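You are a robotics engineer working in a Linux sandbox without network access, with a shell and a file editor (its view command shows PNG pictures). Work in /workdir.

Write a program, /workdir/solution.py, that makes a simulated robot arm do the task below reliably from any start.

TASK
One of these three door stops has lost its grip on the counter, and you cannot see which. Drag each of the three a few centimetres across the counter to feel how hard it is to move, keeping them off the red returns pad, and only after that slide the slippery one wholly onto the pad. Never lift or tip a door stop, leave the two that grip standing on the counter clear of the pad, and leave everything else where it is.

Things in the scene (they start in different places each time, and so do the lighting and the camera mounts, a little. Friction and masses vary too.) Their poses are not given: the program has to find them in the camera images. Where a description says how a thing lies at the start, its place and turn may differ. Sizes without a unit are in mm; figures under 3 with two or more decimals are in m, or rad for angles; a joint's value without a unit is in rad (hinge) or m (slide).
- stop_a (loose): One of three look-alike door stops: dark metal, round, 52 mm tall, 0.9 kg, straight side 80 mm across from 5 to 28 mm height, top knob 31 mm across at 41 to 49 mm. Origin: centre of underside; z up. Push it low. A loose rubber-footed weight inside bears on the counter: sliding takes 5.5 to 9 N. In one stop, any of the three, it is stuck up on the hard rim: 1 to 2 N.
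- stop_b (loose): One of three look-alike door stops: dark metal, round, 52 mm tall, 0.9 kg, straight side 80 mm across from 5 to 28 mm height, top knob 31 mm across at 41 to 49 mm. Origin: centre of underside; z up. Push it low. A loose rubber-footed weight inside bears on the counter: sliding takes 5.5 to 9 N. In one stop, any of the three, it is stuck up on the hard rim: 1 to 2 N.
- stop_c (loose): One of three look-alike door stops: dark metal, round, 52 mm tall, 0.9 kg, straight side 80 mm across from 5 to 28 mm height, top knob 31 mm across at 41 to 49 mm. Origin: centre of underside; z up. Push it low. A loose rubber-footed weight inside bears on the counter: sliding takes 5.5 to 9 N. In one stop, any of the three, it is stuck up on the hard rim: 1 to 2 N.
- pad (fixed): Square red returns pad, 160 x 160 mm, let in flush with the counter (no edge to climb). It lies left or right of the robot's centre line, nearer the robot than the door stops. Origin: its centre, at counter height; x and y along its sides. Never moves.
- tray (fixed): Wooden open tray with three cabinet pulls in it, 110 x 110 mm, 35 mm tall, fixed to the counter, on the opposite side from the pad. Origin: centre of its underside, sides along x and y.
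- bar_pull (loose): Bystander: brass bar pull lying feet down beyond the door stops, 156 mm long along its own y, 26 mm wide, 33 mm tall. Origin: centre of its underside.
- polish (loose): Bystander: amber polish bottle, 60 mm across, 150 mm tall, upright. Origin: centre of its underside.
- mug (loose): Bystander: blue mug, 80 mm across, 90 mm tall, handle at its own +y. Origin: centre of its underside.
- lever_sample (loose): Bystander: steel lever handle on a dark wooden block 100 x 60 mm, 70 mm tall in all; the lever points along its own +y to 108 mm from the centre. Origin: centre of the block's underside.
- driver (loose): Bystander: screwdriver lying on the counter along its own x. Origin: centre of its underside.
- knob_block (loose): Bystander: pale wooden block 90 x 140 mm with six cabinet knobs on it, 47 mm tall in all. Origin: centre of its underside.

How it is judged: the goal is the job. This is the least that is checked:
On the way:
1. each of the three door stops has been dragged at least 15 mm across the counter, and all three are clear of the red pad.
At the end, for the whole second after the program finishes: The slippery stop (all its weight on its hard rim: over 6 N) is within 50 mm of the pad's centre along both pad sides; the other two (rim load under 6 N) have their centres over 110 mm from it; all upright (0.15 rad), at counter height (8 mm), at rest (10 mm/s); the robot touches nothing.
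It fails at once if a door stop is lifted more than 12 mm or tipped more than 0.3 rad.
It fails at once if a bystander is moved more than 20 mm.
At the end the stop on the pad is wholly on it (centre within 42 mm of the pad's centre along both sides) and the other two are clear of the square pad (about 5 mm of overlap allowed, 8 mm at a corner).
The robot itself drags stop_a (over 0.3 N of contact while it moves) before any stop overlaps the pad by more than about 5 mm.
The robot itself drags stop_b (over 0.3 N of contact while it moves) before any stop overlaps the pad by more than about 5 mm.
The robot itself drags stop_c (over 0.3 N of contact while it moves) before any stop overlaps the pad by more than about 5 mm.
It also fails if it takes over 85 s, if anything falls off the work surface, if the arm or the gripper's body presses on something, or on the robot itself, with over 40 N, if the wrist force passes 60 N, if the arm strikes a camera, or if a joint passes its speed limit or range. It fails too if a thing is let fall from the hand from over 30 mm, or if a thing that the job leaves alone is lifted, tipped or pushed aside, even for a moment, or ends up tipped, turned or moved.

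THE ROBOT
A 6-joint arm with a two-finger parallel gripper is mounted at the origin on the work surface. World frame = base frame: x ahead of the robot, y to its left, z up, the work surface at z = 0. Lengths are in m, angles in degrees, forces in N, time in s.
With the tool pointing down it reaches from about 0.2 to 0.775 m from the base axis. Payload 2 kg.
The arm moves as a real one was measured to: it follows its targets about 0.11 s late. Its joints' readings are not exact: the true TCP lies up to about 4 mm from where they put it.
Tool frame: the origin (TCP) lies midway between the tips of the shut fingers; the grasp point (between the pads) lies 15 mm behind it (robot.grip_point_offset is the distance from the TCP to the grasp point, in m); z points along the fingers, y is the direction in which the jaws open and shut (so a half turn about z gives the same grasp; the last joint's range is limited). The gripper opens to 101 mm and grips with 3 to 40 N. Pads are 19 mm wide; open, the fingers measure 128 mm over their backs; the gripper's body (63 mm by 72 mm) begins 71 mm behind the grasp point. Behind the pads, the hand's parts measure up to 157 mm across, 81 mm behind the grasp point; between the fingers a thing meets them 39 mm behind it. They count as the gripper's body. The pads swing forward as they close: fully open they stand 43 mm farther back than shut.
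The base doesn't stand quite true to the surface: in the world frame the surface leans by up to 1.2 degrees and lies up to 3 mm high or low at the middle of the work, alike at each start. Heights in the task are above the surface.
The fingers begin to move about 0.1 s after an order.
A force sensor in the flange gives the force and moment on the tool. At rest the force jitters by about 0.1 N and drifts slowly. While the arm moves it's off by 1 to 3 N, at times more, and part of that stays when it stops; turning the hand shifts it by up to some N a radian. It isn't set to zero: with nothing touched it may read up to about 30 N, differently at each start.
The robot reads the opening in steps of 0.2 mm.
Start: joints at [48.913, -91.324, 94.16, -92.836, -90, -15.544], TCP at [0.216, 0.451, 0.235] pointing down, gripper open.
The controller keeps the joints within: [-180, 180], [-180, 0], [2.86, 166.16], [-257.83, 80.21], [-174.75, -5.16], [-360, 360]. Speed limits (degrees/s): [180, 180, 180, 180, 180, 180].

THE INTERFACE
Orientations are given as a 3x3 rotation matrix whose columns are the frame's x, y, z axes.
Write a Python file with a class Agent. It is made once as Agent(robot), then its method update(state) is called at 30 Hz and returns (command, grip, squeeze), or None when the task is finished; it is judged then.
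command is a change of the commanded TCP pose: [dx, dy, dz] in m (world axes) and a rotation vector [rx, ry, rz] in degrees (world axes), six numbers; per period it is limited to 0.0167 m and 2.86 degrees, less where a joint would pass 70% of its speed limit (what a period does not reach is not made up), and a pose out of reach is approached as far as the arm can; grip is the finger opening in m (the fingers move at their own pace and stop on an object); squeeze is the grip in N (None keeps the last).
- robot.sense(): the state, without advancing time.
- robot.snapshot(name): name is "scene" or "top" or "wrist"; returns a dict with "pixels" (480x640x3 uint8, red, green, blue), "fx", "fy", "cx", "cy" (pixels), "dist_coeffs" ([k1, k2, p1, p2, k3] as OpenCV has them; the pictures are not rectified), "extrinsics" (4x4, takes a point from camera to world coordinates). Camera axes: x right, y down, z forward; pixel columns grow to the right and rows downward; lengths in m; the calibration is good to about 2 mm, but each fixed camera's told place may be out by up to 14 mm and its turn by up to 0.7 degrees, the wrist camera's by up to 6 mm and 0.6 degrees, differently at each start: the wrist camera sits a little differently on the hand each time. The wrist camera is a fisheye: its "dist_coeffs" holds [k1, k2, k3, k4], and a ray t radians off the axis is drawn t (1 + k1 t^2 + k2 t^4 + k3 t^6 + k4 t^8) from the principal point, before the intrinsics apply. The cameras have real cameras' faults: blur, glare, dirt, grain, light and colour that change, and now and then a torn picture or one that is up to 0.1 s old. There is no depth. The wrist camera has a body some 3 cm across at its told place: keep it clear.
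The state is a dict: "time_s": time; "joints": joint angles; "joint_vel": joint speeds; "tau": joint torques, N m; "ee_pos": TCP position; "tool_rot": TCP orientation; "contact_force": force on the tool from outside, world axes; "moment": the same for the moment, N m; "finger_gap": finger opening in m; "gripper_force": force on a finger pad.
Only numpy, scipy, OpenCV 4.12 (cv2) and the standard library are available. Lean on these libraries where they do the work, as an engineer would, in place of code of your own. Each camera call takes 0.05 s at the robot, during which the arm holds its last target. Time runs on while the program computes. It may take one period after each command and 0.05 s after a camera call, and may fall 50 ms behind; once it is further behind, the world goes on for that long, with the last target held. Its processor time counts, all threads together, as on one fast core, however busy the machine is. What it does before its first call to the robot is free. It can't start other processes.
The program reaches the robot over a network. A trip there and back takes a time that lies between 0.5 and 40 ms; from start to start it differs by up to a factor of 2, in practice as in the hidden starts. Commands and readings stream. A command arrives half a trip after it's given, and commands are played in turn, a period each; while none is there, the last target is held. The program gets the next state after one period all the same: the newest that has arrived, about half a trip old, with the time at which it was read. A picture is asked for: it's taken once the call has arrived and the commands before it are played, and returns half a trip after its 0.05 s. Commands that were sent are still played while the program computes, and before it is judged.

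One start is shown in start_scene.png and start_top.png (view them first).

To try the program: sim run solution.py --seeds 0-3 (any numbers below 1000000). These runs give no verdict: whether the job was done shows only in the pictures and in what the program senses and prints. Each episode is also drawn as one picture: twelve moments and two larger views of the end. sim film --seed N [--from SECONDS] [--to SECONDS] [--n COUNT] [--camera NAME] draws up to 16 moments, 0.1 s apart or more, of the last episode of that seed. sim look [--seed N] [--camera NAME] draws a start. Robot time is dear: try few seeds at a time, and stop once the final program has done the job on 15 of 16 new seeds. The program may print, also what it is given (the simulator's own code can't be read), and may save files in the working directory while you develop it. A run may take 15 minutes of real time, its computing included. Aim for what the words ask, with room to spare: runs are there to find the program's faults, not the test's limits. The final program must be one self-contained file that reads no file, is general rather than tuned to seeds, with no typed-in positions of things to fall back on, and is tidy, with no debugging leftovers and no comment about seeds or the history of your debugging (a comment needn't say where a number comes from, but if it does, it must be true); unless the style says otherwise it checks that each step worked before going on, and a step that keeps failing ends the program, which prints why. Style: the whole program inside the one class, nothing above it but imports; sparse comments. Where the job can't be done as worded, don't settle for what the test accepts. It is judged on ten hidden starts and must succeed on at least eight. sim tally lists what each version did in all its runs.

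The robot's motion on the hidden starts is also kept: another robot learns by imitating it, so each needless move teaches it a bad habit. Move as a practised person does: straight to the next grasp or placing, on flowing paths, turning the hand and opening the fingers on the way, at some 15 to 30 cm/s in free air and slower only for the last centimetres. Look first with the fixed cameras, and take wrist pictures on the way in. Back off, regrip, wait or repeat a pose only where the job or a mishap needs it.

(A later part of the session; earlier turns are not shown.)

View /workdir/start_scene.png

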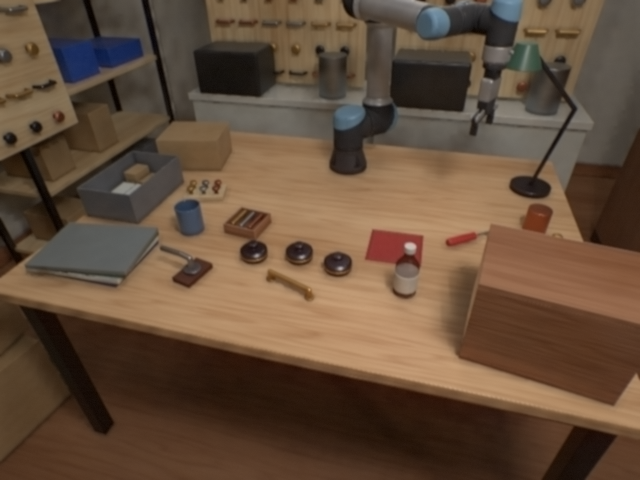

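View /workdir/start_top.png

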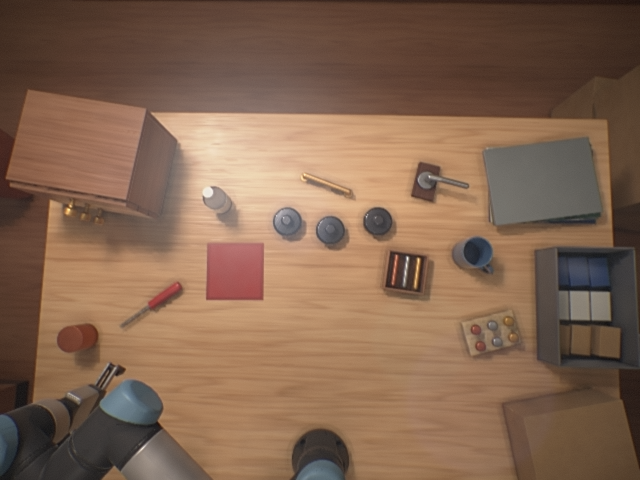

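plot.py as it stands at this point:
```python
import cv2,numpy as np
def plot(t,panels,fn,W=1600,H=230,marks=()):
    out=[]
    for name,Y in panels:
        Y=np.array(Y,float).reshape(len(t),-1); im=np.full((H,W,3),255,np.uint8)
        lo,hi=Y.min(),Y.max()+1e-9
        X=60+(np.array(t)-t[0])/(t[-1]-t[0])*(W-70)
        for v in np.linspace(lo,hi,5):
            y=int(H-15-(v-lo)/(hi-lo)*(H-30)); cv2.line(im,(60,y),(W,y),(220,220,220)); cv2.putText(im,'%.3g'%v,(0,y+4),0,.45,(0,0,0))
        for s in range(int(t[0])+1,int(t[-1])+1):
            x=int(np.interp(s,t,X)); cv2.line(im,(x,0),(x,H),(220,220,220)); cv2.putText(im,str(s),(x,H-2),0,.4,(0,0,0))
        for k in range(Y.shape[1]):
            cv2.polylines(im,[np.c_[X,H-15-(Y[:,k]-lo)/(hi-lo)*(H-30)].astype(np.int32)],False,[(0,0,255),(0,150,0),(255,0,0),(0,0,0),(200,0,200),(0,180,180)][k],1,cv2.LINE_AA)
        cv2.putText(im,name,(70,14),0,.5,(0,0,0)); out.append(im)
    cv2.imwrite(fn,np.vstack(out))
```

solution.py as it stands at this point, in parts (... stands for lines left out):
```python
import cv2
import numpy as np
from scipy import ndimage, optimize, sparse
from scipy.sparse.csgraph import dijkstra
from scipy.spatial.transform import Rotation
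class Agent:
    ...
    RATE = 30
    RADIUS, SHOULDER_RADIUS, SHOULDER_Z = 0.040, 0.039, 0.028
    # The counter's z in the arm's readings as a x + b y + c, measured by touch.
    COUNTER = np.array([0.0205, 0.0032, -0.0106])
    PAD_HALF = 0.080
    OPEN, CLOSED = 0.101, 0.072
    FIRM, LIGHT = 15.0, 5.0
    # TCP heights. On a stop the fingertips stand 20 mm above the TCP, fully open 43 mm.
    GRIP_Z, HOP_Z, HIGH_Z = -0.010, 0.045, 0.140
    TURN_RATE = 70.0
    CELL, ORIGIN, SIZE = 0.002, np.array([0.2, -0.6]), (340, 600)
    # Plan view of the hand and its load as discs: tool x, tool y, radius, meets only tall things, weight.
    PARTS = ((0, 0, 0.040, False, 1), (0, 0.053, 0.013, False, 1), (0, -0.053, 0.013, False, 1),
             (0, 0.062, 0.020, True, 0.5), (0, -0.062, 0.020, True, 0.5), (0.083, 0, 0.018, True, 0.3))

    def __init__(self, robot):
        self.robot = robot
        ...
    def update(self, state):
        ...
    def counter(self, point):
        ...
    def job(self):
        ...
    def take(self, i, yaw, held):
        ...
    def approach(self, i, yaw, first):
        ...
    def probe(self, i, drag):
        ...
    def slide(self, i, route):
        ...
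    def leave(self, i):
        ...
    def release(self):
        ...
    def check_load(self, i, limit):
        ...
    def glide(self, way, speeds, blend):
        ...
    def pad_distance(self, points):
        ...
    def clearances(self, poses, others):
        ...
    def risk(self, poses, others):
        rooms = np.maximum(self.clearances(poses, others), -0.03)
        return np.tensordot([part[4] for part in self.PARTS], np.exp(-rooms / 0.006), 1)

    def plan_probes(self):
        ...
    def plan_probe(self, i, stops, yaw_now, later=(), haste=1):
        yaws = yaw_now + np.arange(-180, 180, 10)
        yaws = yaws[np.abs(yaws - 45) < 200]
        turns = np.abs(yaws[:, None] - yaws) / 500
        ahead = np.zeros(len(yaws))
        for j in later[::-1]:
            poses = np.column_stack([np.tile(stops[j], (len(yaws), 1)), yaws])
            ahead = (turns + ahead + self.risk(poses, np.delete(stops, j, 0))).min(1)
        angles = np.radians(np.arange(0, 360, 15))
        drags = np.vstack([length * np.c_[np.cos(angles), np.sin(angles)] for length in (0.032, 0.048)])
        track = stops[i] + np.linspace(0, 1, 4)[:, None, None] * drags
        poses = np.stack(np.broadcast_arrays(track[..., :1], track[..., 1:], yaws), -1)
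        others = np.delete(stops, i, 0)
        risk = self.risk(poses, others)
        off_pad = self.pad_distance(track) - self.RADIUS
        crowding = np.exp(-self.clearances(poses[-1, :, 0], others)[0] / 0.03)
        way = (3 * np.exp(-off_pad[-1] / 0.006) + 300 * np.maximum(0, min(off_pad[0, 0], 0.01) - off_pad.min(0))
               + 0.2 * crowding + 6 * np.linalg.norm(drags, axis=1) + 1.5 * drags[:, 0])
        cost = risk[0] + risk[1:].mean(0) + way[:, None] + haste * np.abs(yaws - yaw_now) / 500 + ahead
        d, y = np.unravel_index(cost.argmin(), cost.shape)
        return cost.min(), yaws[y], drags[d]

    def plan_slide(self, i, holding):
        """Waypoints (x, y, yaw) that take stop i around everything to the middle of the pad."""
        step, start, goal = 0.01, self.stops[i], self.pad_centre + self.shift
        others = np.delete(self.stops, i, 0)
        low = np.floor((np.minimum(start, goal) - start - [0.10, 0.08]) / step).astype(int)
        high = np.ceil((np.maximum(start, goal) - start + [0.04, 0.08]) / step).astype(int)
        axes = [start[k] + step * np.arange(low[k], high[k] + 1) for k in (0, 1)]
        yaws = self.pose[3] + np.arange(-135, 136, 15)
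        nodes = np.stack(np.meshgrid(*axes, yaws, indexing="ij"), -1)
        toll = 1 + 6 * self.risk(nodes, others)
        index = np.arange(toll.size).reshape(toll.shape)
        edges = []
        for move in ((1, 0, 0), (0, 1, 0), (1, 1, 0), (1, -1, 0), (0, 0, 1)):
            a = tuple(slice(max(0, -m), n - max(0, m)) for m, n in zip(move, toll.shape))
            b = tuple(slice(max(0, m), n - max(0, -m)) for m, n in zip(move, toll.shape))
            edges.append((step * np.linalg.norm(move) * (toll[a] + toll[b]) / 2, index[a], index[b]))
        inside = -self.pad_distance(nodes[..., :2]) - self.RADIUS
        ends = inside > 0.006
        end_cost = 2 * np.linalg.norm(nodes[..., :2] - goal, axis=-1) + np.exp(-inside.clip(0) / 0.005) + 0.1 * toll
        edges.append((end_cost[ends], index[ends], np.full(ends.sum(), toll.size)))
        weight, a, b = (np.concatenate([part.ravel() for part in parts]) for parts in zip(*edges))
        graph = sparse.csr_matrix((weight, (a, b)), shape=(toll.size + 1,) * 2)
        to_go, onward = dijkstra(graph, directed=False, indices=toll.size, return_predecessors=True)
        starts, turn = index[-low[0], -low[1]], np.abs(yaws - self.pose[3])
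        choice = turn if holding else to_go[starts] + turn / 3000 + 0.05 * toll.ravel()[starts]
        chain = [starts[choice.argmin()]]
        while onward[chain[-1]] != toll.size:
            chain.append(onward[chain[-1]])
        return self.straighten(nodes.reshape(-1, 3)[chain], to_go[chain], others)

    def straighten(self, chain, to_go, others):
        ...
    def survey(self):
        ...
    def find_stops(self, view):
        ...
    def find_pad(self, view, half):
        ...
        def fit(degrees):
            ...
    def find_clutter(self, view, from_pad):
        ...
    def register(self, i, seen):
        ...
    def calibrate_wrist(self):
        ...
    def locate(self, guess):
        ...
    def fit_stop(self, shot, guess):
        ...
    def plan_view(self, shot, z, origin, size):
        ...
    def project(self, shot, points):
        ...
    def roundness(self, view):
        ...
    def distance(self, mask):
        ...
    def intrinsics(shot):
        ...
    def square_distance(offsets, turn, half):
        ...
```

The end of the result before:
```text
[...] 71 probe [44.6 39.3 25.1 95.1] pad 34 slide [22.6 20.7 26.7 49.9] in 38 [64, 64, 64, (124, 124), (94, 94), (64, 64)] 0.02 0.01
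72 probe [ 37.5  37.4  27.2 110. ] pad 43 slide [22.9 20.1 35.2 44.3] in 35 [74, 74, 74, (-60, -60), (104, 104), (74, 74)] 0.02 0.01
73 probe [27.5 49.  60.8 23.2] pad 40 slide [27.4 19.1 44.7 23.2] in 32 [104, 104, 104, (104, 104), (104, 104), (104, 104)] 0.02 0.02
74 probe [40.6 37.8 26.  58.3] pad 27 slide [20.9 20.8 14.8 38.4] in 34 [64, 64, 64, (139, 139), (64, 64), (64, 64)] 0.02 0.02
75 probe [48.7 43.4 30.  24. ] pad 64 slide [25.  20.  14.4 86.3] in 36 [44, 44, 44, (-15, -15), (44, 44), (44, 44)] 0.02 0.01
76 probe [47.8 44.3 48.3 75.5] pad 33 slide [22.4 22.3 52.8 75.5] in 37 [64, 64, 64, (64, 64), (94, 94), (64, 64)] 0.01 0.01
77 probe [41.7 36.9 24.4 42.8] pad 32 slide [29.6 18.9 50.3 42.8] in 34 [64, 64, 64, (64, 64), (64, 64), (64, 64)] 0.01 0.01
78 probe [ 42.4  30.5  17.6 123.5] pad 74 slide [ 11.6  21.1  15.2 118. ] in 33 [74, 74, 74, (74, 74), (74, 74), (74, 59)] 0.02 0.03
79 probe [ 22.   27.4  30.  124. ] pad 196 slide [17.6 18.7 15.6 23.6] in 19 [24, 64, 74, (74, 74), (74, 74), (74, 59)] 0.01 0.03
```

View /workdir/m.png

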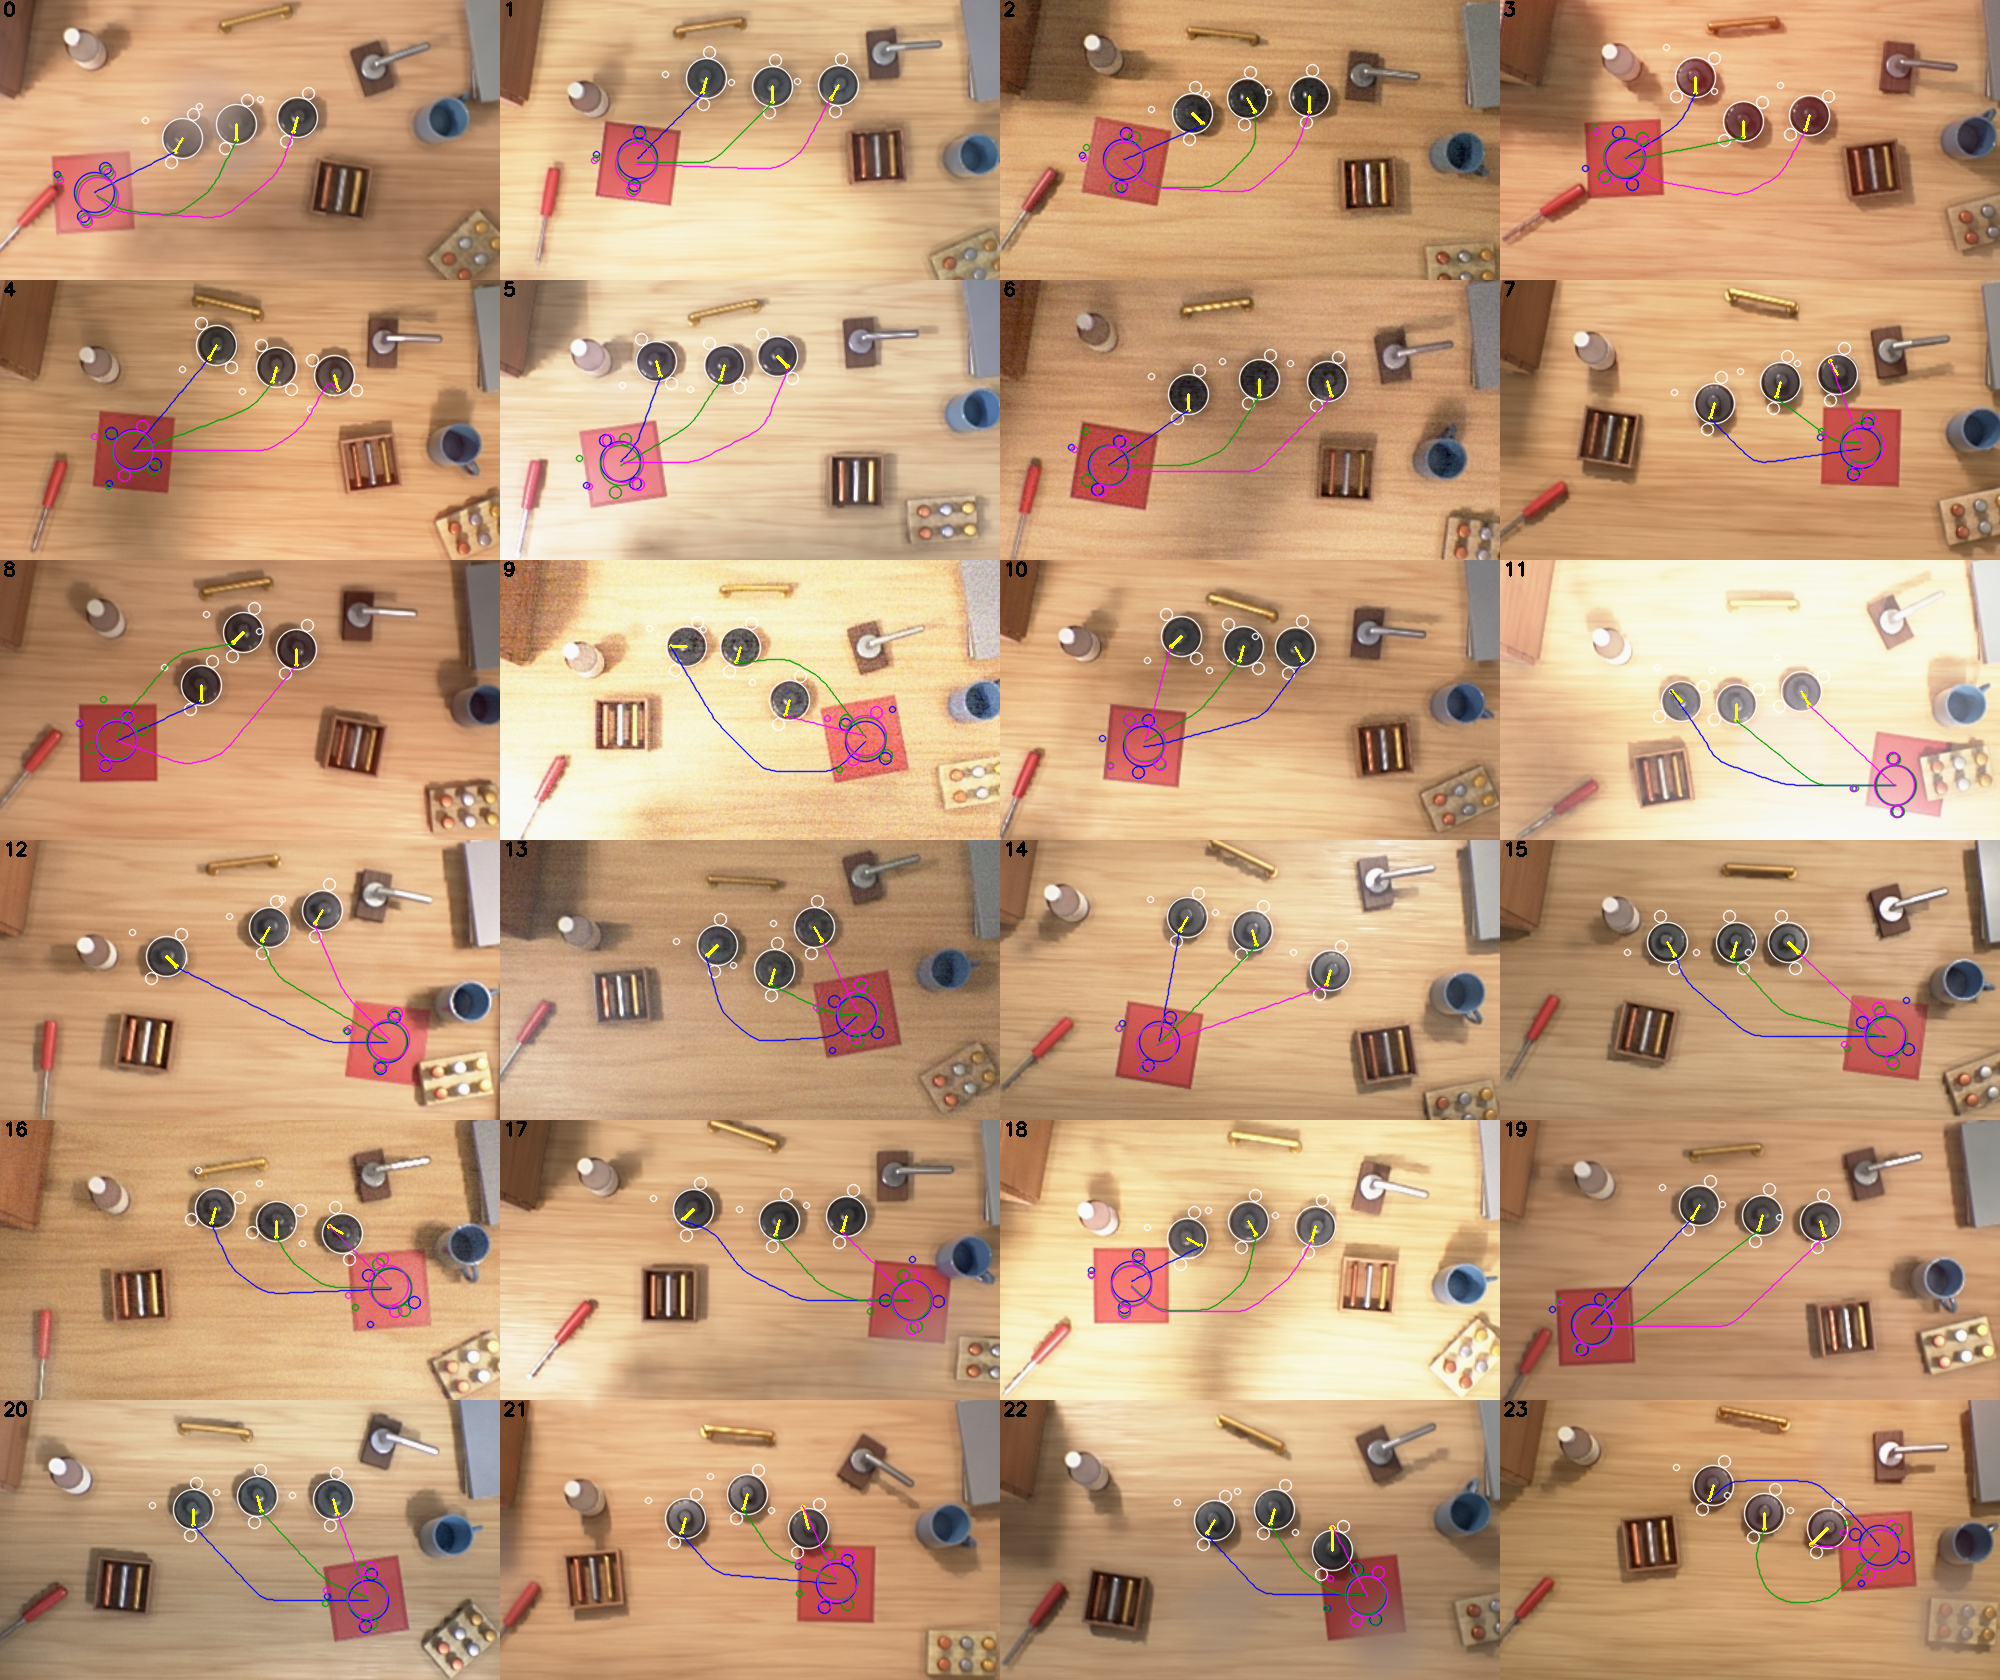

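```bash
cd /workdir; cat > ed.py <<'E'
class Ed:
    def __enter__(s): s.s=open('solution.py').read(); return s
    def __call__(s,a,b):
        assert s.s.count(a)==1,(s.s.count(a),a); s.s=s.s.replace(a,b)
    def between(s,a,b,new):
        i=s.s.index(a); j=s.s.index(b,i); s.s=s.s[:i]+new+s.s[j:]
    def __exit__(s,t,*a):
        if t is None: open('solution.py','w').write(s.s)
E
python3 - <<'E'
from ed import Ed
with Ed() as r:
    r("start + [0.04, 0.08])","start + [0.14, 0.08])")
    r("toll = 1 + 6 * self.risk(nodes, others)","toll = 1 + 6 * self.risk(nodes, others)")
    r("""        return np.tensordot([part[4] for part in self.PARTS], np.exp(-rooms / 0.006), 1)""","""        stretch = np.exp((np.hypot(poses[..., 0], poses[..., 1]) - self.REACH) / 0.006)
        return np.tensordot([part[4] for part in self.PARTS], np.exp(-rooms / 0.006), 1) + stretch""")
    r("    TURN_RATE = 70.0\n","    TURN_RATE, REACH = 70.0, 0.765\n")
    r("turn / 3000","turn / 1500")
    r("+ 1.5 * drags[:, 0])","+ 2 * off_pad[-1])")
E
OMP_NUM_THREADS=1 python3 t2.py "range(80)" > o.txt; awk '{print}' o.txt | python3 -c "
import sys,re
for l in sys.stdin:
    b=re.findall(r'\[([^\]]*)\]',l)
    if len(b)<3: print(l,end=''); continue
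    m=min(map(float,(b[0]+' '+b[1]).split())); p=int(re.search(r'pad (-?\d+)',l)[1])
    if m<11 or p<22: print(l,end='')
";  OMP_NUM_THREADS=1 python3 t2.py "[11,32,56,61,67,79,23,45,17,59,78,41]" >/dev/null
```

View /workdir/m.png

```text
3 probe [31.1 30.2 26.8 14.8] pad 44 slide [24.4 24.  31.9  9.6] in 33 [44, 44, 44, (29, -15), (44, 44), (44, 44)] 0.01 0.04
11 probe [30.2 22.5 20.  34. ] pad 103 slide [10.4 12.1 26.  36. ] in 9 [34, 34, 34, (34, 109), (64, 94), (34, 94)] 0.01 0.02
15 probe [20.7 24.6 16.8 12.4] pad 92 slide [18.3  9.6 31.1 15.2] in 30 [104, 104, 104, (29, -30), (104, 104), (104, 104)] 0.01 0.02
23 probe [18.4 30.2 34.8 78. ] pad 25 slide [18.4 10.6 30.4 14.4] in 32 [64, 64, 64, (64, 64), (64, 109), (64, 64)] 0.02 0.01
24 probe [40.3 35.4 54.4 32.4] pad 45 slide [22.8 19.4 22.   8.4] in 33 [64, 64, 64, (49, 49), (64, 64), (64, 49)] 0.02 0.04
25 probe [28.4 24.4 50.4 55.1] pad 23 slide [10.2 25.2 37.2 43.9] in 33 [64, 74, 74, (74, 74), (104, 209), (74, 74)] 0.02 0.03
31 probe [34.7 23.  19.6 43.5] pad 35 slide [-0.9 10.7 14.  21.2] in 31 [54, 54, 54, (-20, -50), (54, 54), (54, 54)] 0.02 0.02
32 probe [ 38.3  37.8  23.5 110.4] pad 94 slide [-3.3 20.  14.  19.6] in 24 [64, 64, 64, (-25, -25), (79, 79), (64, 79)] 0.02 0.02
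39 probe [23.2 25.8 69.9 46. ] pad 43 slide [14.5 21.8 23.6  9.6] in 33 [124, 124, 124, (124, 124), (124, 124), (124, 124)] 0.02 0.02
45 probe [34.1 31.3 20.  72. ] pad 44 slide [10.4 13.6 27.2 80.4] in 35 [34, 44, 44, (44, 134), (44, 44), (44, 44)] 0.02 0.02
46 probe [30.  22.2 38.8 18. ] pad 70 slide [19.1 24.9 38.8  8.8] in 34 [-45, -45, -45, (-45, -45), (-45, -45), (-45, -45)] 0.01 0.02
56 probe [34.3 23.  37.2 22. ] pad 73 slide [23.2  7.3 20.   5.2] in 36 [134, 134, 134, (119, 59), (134, 134), (134, 134)] 0.02 0.02
60 probe [26.3 38.1 27.2 28. ] pad 44 slide [33.7 17.9 34.   9.6] in 33 [94, 94, 94, (94, 79), (94, 94), (94, 94)] 0.01 0.02
68 probe [ 31.1  29.   35.1 120.2] pad 20 slide [24.7 21.1 29.9 14.4] in 31 [64, 64, 64, (94, 109), (94, 94), (64, 94)] 0.01 0.02
```

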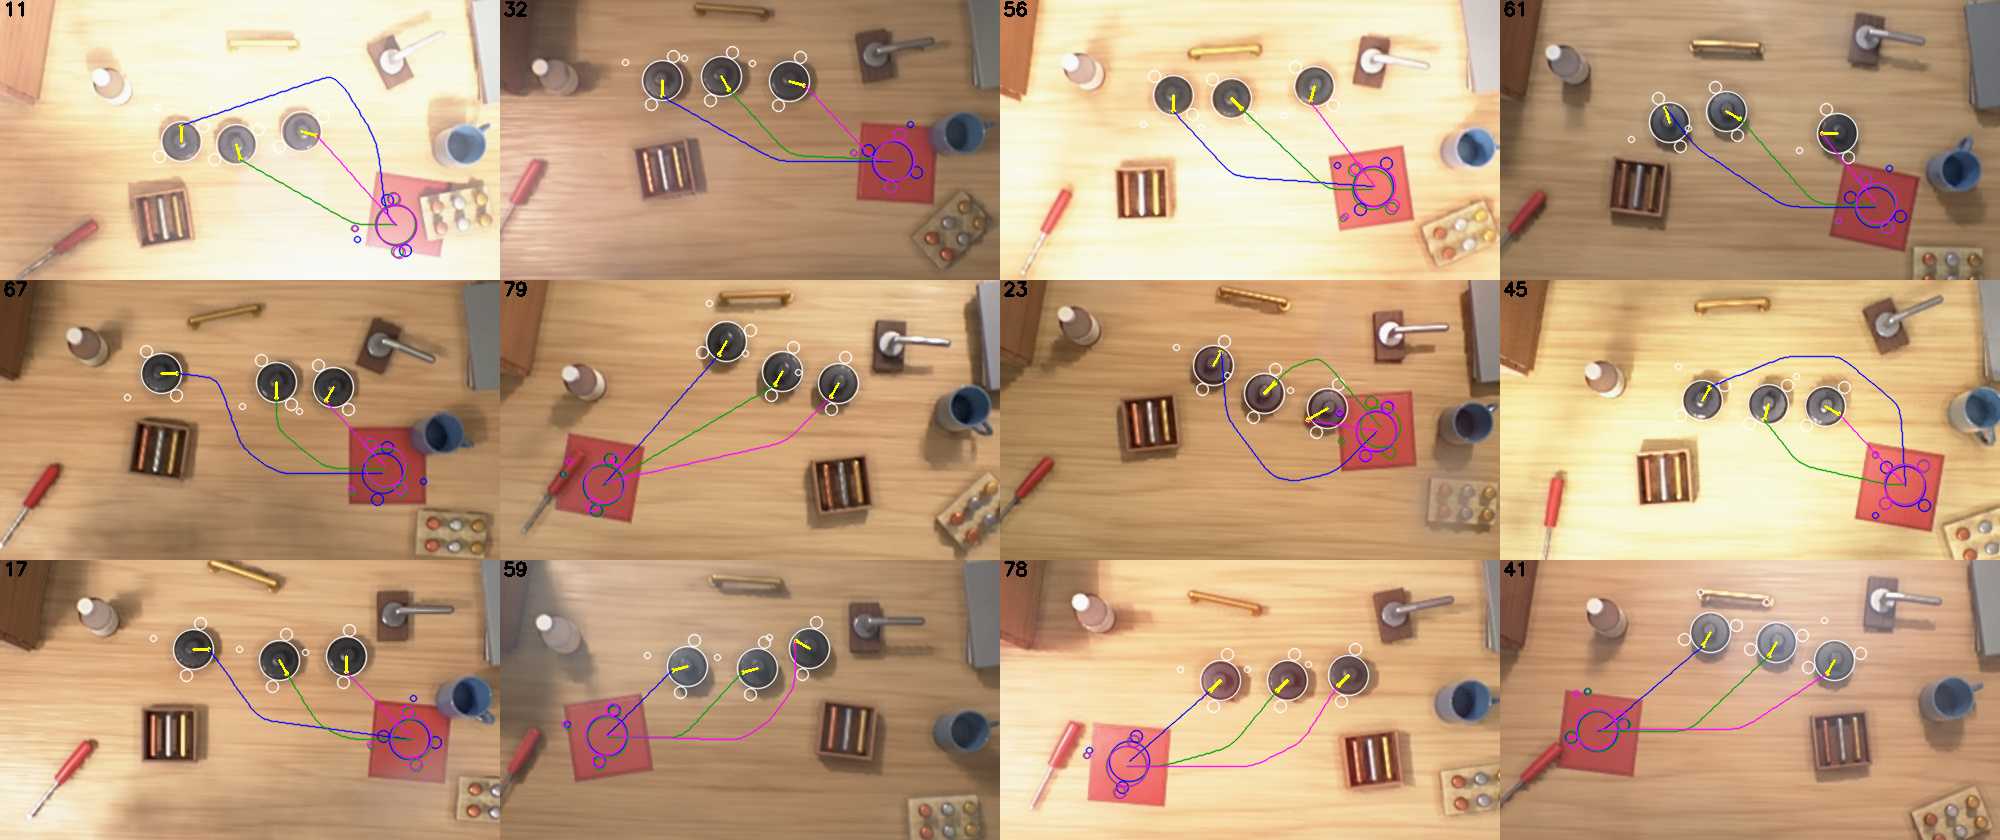

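```bash
cd /workdir; python3 - <<'E'
from ed import Ed
with Ed() as r:
    r("toll = 1 + 6 * self.risk","toll = 1 + self.CAUTION * self.risk")
    r("(1 + 6 * self.risk","(1 + self.CAUTION * self.risk")
    r("    TURN_RATE, REACH = 70.0, 0.765\n","    TURN_RATE, REACH, CAUTION = 70.0, 0.765, 9\n")
    r("""        way = (3 * np""","""        if i == np.argsort(stops[:, 1])[1]:
            # The middle stop must leave a lane past the tray for its neighbour.
            crowding += 50 * np.maximum(0, 0.165 - self.room_at(*track[-1].T, True))
        way = (3 * np""")
    r("""            corner = self.ORIGIN + self.shift
            cells = [(x - corner[0]) / self.CELL, (y - corner[1]) / self.CELL]
            room = ndimage.map_coordinates(self.room[tall], cells, order=0, mode="nearest")
""","""            room = self.room_at(x, y, tall)
""")
    r("""    def clearances(self""","""    def room_at(self, x, y, tall):
        corner = self.ORIGIN + self.shift
        cells = [(x - corner[0]) / self.CELL, (y - corner[1]) / self.CELL]
        return ndimage.map_coordinates(self.room[tall], cells, order=0, mode="nearest")

    def clearances(self""")
E
cat > flt.py <<'E'
import sys,re
for l in sys.stdin:
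    b=re.findall(r'\[([^\]]*)\]',l)
    if len(b)<3: print(l,end=''); continue
    m=min(map(float,(b[0]+' '+b[1]).split())); p=int(re.search(r'pad (-?\d+)',l)[1])
    if m<11 or p<22: print(l,end='')
E
OMP_NUM_THREADS=1 python3 t2.py "range(80)" | python3 flt.py
cat > dbg_tail.py <<'E'

import pickle
Base=Agent
class Agent(Base):
    def __init__(s,robot):
        super().__init__(robot); s.log=[]; s.fits=[]; s.tops=[]
    def fit_stop(s,shot,guess):
        r=super().fit_stop(shot,guess); s.fits.append((shot,guess,r,s.state,s.pose.copy()))
        print('  look t%.2f z%.0f yaw %.0f'%(s.state['time_s'],s.pose[2]*1e3,s.pose[3]),None if r is None else np.round((r-np.r_[guess,0])*1e3,1)); return r
    def find_clutter(s,view,fp):
        s.tops.append(np.uint8(view)); return super().find_clutter(view,fp)
    def update(s,st):
        c=super().update(st); s.log.append(dict(st,pose=s.pose.copy(),tare=s.tare.copy(),gapc=s.gap,stops=s.stops.copy() if hasattr(s,'stops') else None))
        if c is None:
            n=int(abs(s.log[0]['contact_force'][0])*1e3); print('id',n,'mount',np.round(s.mount_error*1e3,1),'shift',np.round(s.shift*1e3,1),{int(k):np.round(v*1e3,1).tolist() for k,v in s.map_errors.items()})
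            pickle.dump(dict(log=s.log,fits=s.fits,tops=s.tops,mapped=s.mapped,pad=(s.pad_centre,s.pad_turn),room=s.room,shift=s.shift),open('dat/run_%d.pkl'%n,'wb'))
        return c
E
cat > pl.py <<'E'
import pickle,sys,numpy as np
from plot import plot
d=pickle.load(open('dat/run_%s.pkl'%sys.argv[1],'rb')); log=d['log']
g=lambda k:np.array([l[k] for l in log]); t=g('time_s'); P=g('ee_pos')
F=g('contact_force')-g('tare'); F[np.abs(g('tare')).sum(1)==0]=0
v=np.linalg.norm(np.gradient(P,t+np.arange(len(t))*1e-6,axis=0),axis=1)
plot(t,[('Fxy',F[:,:2]),('Fz',F[:,2]),('h',np.c_[P[:,2]-(P[:,0]*.0205+P[:,1]*.0032-.0106),g('pose')[:,2]].clip(-1,.15)),('speed',v.clip(0,.4)),('gap',g('finger_gap')),('gf',g('gripper_force'))],sys.argv[2] if len(sys.argv)>2 else 'm.png',H=200)
E
cat solution.py dbg_tail.py > dbg.py; sim run dbg.py --seeds 0-1
```

```text
3 probe [31.1 30.2 26.8 14.8] pad 44 slide [26.6 23.1 31.9  9.6] in 33 [44, 44, 44, (29, -15), (44, 44), (44, 44)] 0.02 0.04
11 probe [30.2 22.5 20.  34. ] pad 103 slide [10.4 25.2 27.2 69.5] in 7 [34, 34, 34, (-40, 94), (94, 94), (34, 94)] 0.02 0.03
15 probe [20.7 24.6 16.8 12.4] pad 92 slide [18.7  9.6 30.4 15.2] in 31 [104, 104, 104, (29, -30), (104, 104), (104, 104)] 0.02 0.02
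24 probe [40.3 35.4 54.4 32.4] pad 45 slide [22.8 23.3 25.2  8.4] in 32 [64, 64, 64, (49, 49), (64, 49), (64, 49)] 0.02 0.04
39 probe [23.2 25.8 69.9 46. ] pad 43 slide [16.4 29.9 30.   9.2] in 33 [124, 124, 124, (124, 124), (124, 109), (124, 124)] 0.02 0.02
56 probe [34.3 23.  37.2 22. ] pad 73 slide [18.8 20.5  5.6 48. ] in 36 [134, 134, 134, (224, 269), (134, 134), (134, 134)] 0.01 0.02
68 probe [ 31.1  29.   35.1 120.2] pad 20 slide [24.7 24.  32.8 21.2] in 31 [64, 64, 64, (79, 109), (109, 109), (64, 94)] 0.01 0.02
seed 0: stopped at 12.52 s: the program stopped with an error, or used up its computing time (12.52 s, 0.09 s of it while the program computed)
  peaks (forces smoothed over 0.04 s; joint_speed as a share of its limit): {'wrist_N': 9.62, 'joint_speed': 0.19}
  printed:
    Traceback (most recent call last):
      File "/workdir/dbg.py", line 542, in update
        c=super().update(st); s.log.append(dict(st,pose=s.pose.copy(),tare=s.tare.copy(),gapc=s.gap,stops=s.stops.copy() if hasattr(s,'stops') else None))
      File "/workdir/dbg.py", line 46, in update
        target = next(self.steps)
      File "/workdir/dbg.py", line 80, in job
        _, yaw, drag = self.plan_probe(i, self.stops, self.pose[3], 0)
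                       ~~~~~~~~~~~~~~~^^^^^^^^^^^^^^^^^^^^^^^^^^^^^^^^
      File "/workdir/dbg.py", line 258, in plan_probe
        for j in later[::-1]:
                 ~~~~~^^^^^^
    TypeError: 'int' object is not subscriptable
      look t2.32 z142 yaw 64 [-7.1 -2.9 -4.9]
      look t2.69 z102 yaw 64 [ 0.   0.6 -3.1]
    stop 2 slides at 7.8 N
      look t6.77 z29 yaw 64 [ 1.4  1.8 -3.6]
    stop 1 slides at 6.6 N
      look t10.41 z29 yaw 64 [-0.1 -1.6 -3.5]
    stop 0 slides at 6.3 N
seed 1: stopped at 13.13 s: the program stopped with an error, or used up its computing time (13.13 s, 0.08 s of it while the program computed)
  peaks (forces smoothed over 0.04 s; joint_speed as a share of its limit): {'wrist_N': 7.16, 'joint_speed': 0.23}
  printed:
    Traceback (most recent call last):
      File "/workdir/dbg.py", line 542, in update
        c=super().update(st); s.log.append(dict(st,pose=s.pose.copy(),tare=s.tare.copy(),gapc=s.gap,stops=s.stops.copy() if hasattr(s,'stops') else None))
      File "/workdir/dbg.py", line 46, in update
        target = next(self.steps)
      File "/workdir/dbg.py", line 80, in job
        _, yaw, drag = self.plan_probe(i, self.stops, self.pose[3], 0)
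                       ~~~~~~~~~~~~~~~^^^^^^^^^^^^^^^^^^^^^^^^^^^^^^^^
      File "/workdir/dbg.py", line 258, in plan_probe
        for j in later[::-1]:
                 ~~~~~^^^^^^
    TypeError: 'int' object is not subscriptable
      look t2.67 z141 yaw 84 [ 14.9 -19.6  -2.6]
      look t3.07 z104 yaw 84 [ 0.4  0.2 -1. ]
    stop 2 slides at 5.9 N
      look t7.28 z27 yaw 84 [-1.8  1.8 -1.1]
    stop 1 slides at 6.1 N
      look t10.97 z29 yaw 84 [-0.5 -2.2 -1.1]
    stop 0 slides at 7.0 N
seed 0 drawn, picture: /workdir/pics/film_13_0.png
seed 1 drawn, picture: /workdir/pics/film_13_1.png
2 run
```

```bash
cd /workdir; sed -i 's/self.plan_probe(i, self.stops, self.pose\[3\], 0)/self.plan_probe(i, self.stops, self.pose[3])/' solution.py
python3 - <<'E'
s=open('dbg_tail.py').read()
s=s.replace("        c=super().update(st); s.log","""        try: c=super().update(st)
        except Exception:
            import traceback; print(traceback.format_exc()); c=None
        if st['time_s']>LIMIT: c=None
        s.log""").replace("import pickle","import pickle\nLIMIT=90")
open('dbg_tail.py','w').write(s)
E
cat solution.py dbg_tail.py | sed 's/^LIMIT=90/LIMIT=12.4/' > dbg.py; sim run dbg.py --seeds 0 | tee o.txt; python3 pl.py $(grep -oP 'id \K\d+' o.txt)
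```

View /workdir/m.png

```text
seed 0: ran (13.74 s, 0.09 s of it while the program computed)
  peaks (forces smoothed over 0.04 s; joint_speed as a share of its limit): {'wrist_N': 9.62, 'joint_speed': 0.19}
  printed:
      look t2.32 z142 yaw 64 [-7.1 -2.9 -4.9]
      look t2.69 z102 yaw 64 [ 0.   0.6 -3.1]
    stop 2 slides at 7.8 N
      look t6.77 z29 yaw 64 [ 1.4  1.8 -3.6]
    stop 1 slides at 6.6 N
      look t10.41 z29 yaw 64 [-0.1 -1.6 -3.5]
    id 8390 mount [ 3.6 -3.3  5. ] shift [-6.4 -1.9] {2: [-7.1, -2.3], 1: [-5.7, -0.5], 0: [-6.4, -3.0]}
seed 0 drawn, picture: /workdir/pics/film_14_0.png
1 run
```

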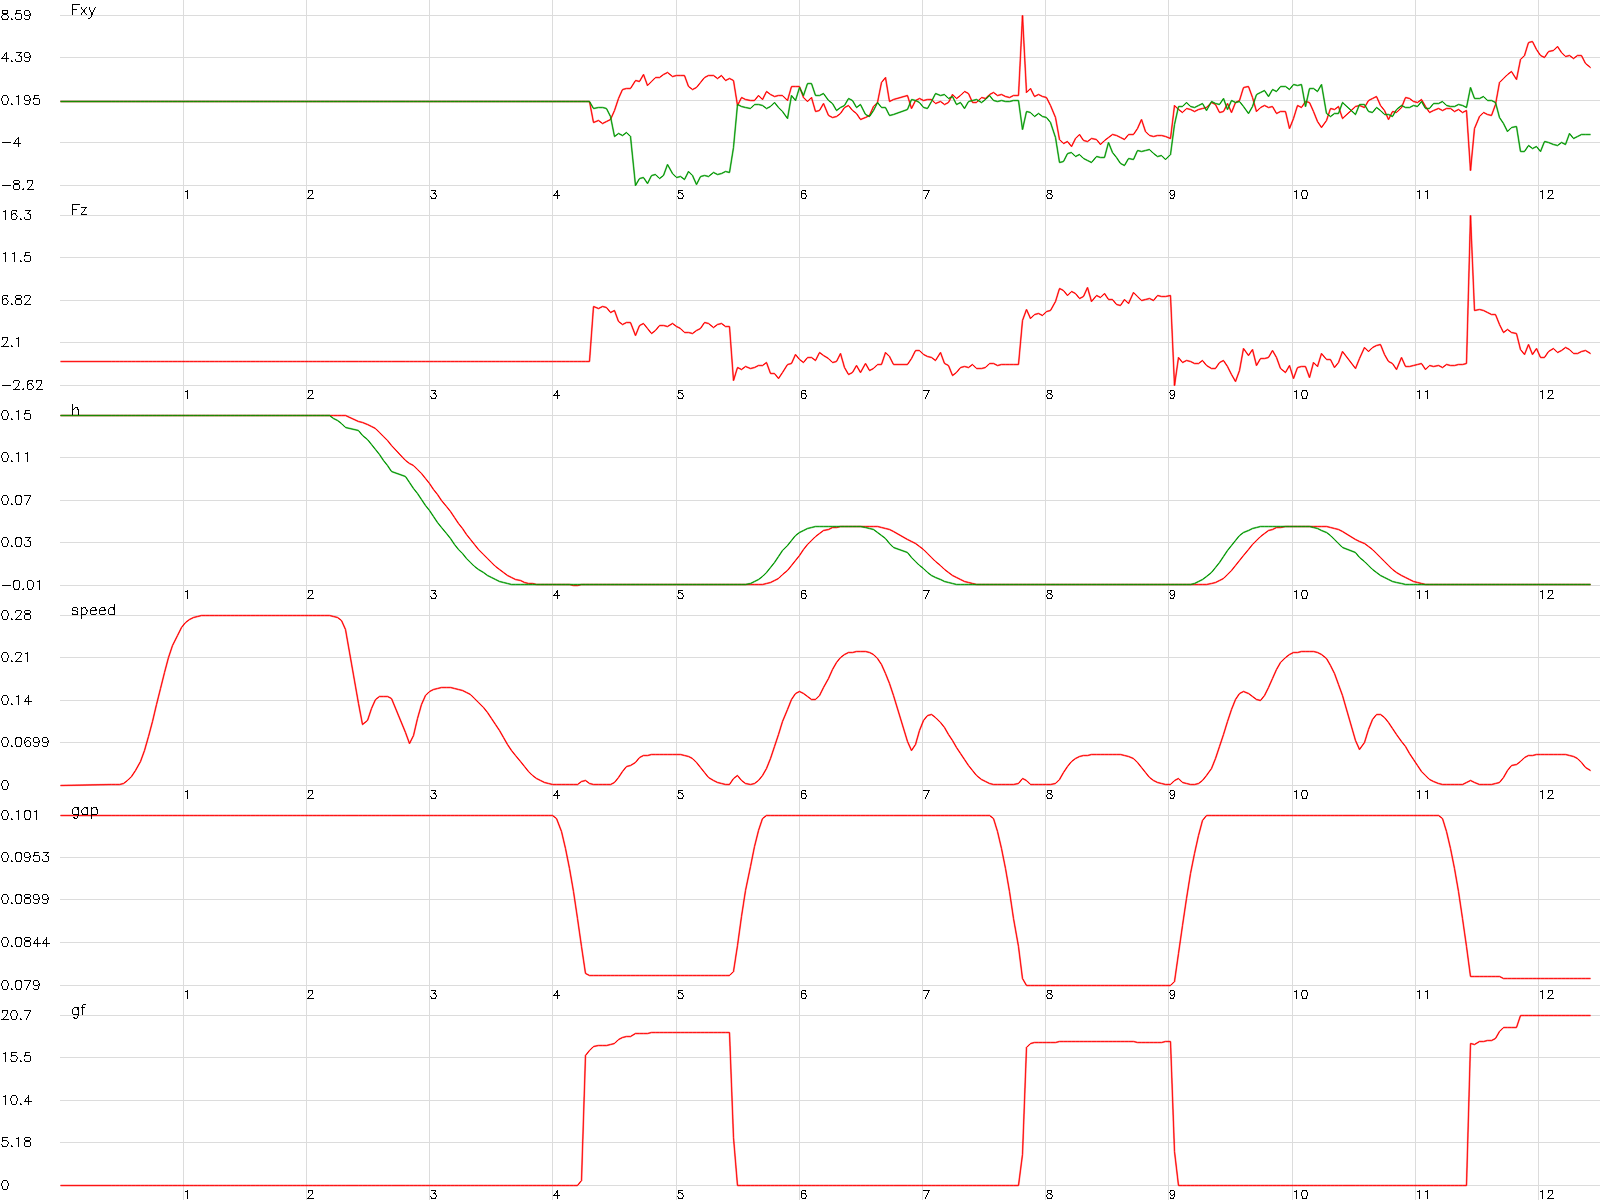

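```bash
cd /workdir; cat > ex4_tail.py <<'E'

Base2=Agent
class Agent(Base2):
    def job(s):
        s.survey(); s.calibrate_wrist(); held=None
        for i in (2,1,0):
            yield from s.take(i,90,held); held=i
            o=[]
            for p in s.glide([s.pose+[-.04,0,.0009,0]],[.025],.2):
                yield p; f=s.state['contact_force']-s.tare; o.append('%.1f/%.1f'%(f[0],f[2]))
            print(i,s.state['finger_gap'],' '.join(o[::2]))
            s.gap=.085
            for _ in range(10): yield s.pose
            o=[]
            for p in s.glide([s.pose+[-.03,0,-.002,0]],[.04],.2):
                yield p; f=s.state['contact_force']-s.tare; o.append('%.1f/%.1f/%.1f'%(f[0],f[2],s.state['gripper_force']))
            print(i,'cage',s.state['finger_gap'],' '.join(o[::2]))
E
cat solution.py dbg_tail.py ex4_tail.py > dbg.py; sim run dbg.py --seeds 0
```

```text
seed 0: ran (19.71 s, 0.09 s of it while the program computed)
  peaks (forces smoothed over 0.04 s; joint_speed as a share of its limit): {'wrist_N': 11.31, 'joint_speed': 0.27}
  printed:
      look t2.32 z142 yaw 89 [-6.9 -4.2 -6. ]
      look t2.69 z102 yaw 90 [-0.1  1.1 -3.2]
    2 0.079822 -1.5/5.6 -1.4/5.6 2.3/3.7 3.4/2.6 3.0/2.4 5.4/-0.1 5.2/-0.6 5.6/-0.9 5.9/-1.0 5.6/-1.1 5.5/-1.8 4.7/-2.3 4.5/-2.5 5.3/-2.1 5.5/-3.1 5.0/-2.8 4.8/-3.5 4.2/-3.8 4.3/-3.5 3.9/-4.1 4.2/-4.1 4.6/-4.4 4.3/-4.9 4.1/-4.3 4.5/-4.1 3.9/-4.9 3.7/-5.0
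    2 cage 0.085172 0.9/-0.6/0.0 0.7/-0.9/0.0 0.7/-0.5/0.0 1.6/-0.3/0.0 5.6/-2.0/2.5 5.9/-0.8/2.7 5.9/1.0/3.0 6.6/0.5/3.2 7.9/1.0/3.5 8.0/2.3/3.8 8.6/3.6/4.0 8.4/3.2/3.9 8.8/4.2/4.2 8.9/5.4/4.3
      look t8.70 z27 yaw 90 [ 1.4  1.7 -4. ]
    1 0.078966 1.5/3.9 2.0/3.6 4.1/2.0 4.0/2.3 4.1/1.4 3.3/1.0 3.3/1.1 3.5/0.5 2.8/0.7 3.7/0.4 3.7/0.1 3.2/-0.5 3.2/0.0 3.1/-0.6 2.4/-1.0 2.4/-1.4 2.8/-2.3 2.6/-2.5 2.0/-3.3 1.2/-2.7 1.7/-3.9 1.1/-3.5 1.6/-4.3 2.2/-4.8 2.0/-5.7 1.8/-5.2 1.1/-4.6
    1 cage 0.084958 0.4/-0.3/0.0 0.4/-0.1/0.0 0.7/-0.3/0.0 0.2/0.3/0.0 2.3/-1.5/1.3 3.3/0.2/1.6 2.7/0.4/1.7 3.4/2.2/1.9 4.3/2.7/2.1 4.3/3.6/2.2 4.3/3.1/2.3 4.3/4.2/2.3 4.7/3.4/2.3 3.7/3.7/2.2
      look t14.21 z29 yaw 90 [-0.1 -1.5 -3.8]
    0 0.080036 -1.4/5.9 -1.6/5.5 2.1/3.9 2.8/2.6 3.8/3.0 6.5/-0.2 6.7/-0.2 5.8/-0.3 6.0/-0.8 5.6/-0.9 5.1/-1.0 5.9/-1.5 5.4/-2.1 5.2/-1.8 4.9/-2.3 4.7/-2.1 4.4/-2.6 5.3/-3.4 4.6/-3.3 4.5/-3.7 3.7/-3.9 4.0/-4.0 4.6/-4.2 4.9/-4.0 4.1/-4.7 3.8/-4.4 3.7/-3.7
    0 cage 0.085172 0.3/-0.6/0.0 0.6/-0.5/0.0 0.7/-0.7/0.0 0.2/-0.7/0.7 5.2/-1.6/2.5 5.8/-0.5/2.8 6.6/-0.3/3.0 6.9/1.3/3.3 6.8/1.0/3.6 8.4/1.9/3.8 8.2/2.4/4.1 7.7/3.6/4.1 9.4/4.4/4.2 9.0/5.9/4.4
    id 8390 mount [ 3.6 -3.3  5. ] shift [-6.4 -2.8] {2: [-7.0, -3.1], 1: [-5.6, -1.4], 0: [-6.4, -3.8]}
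seed 0 drawn, picture: /workdir/pics/film_15_0.png
1 run
```

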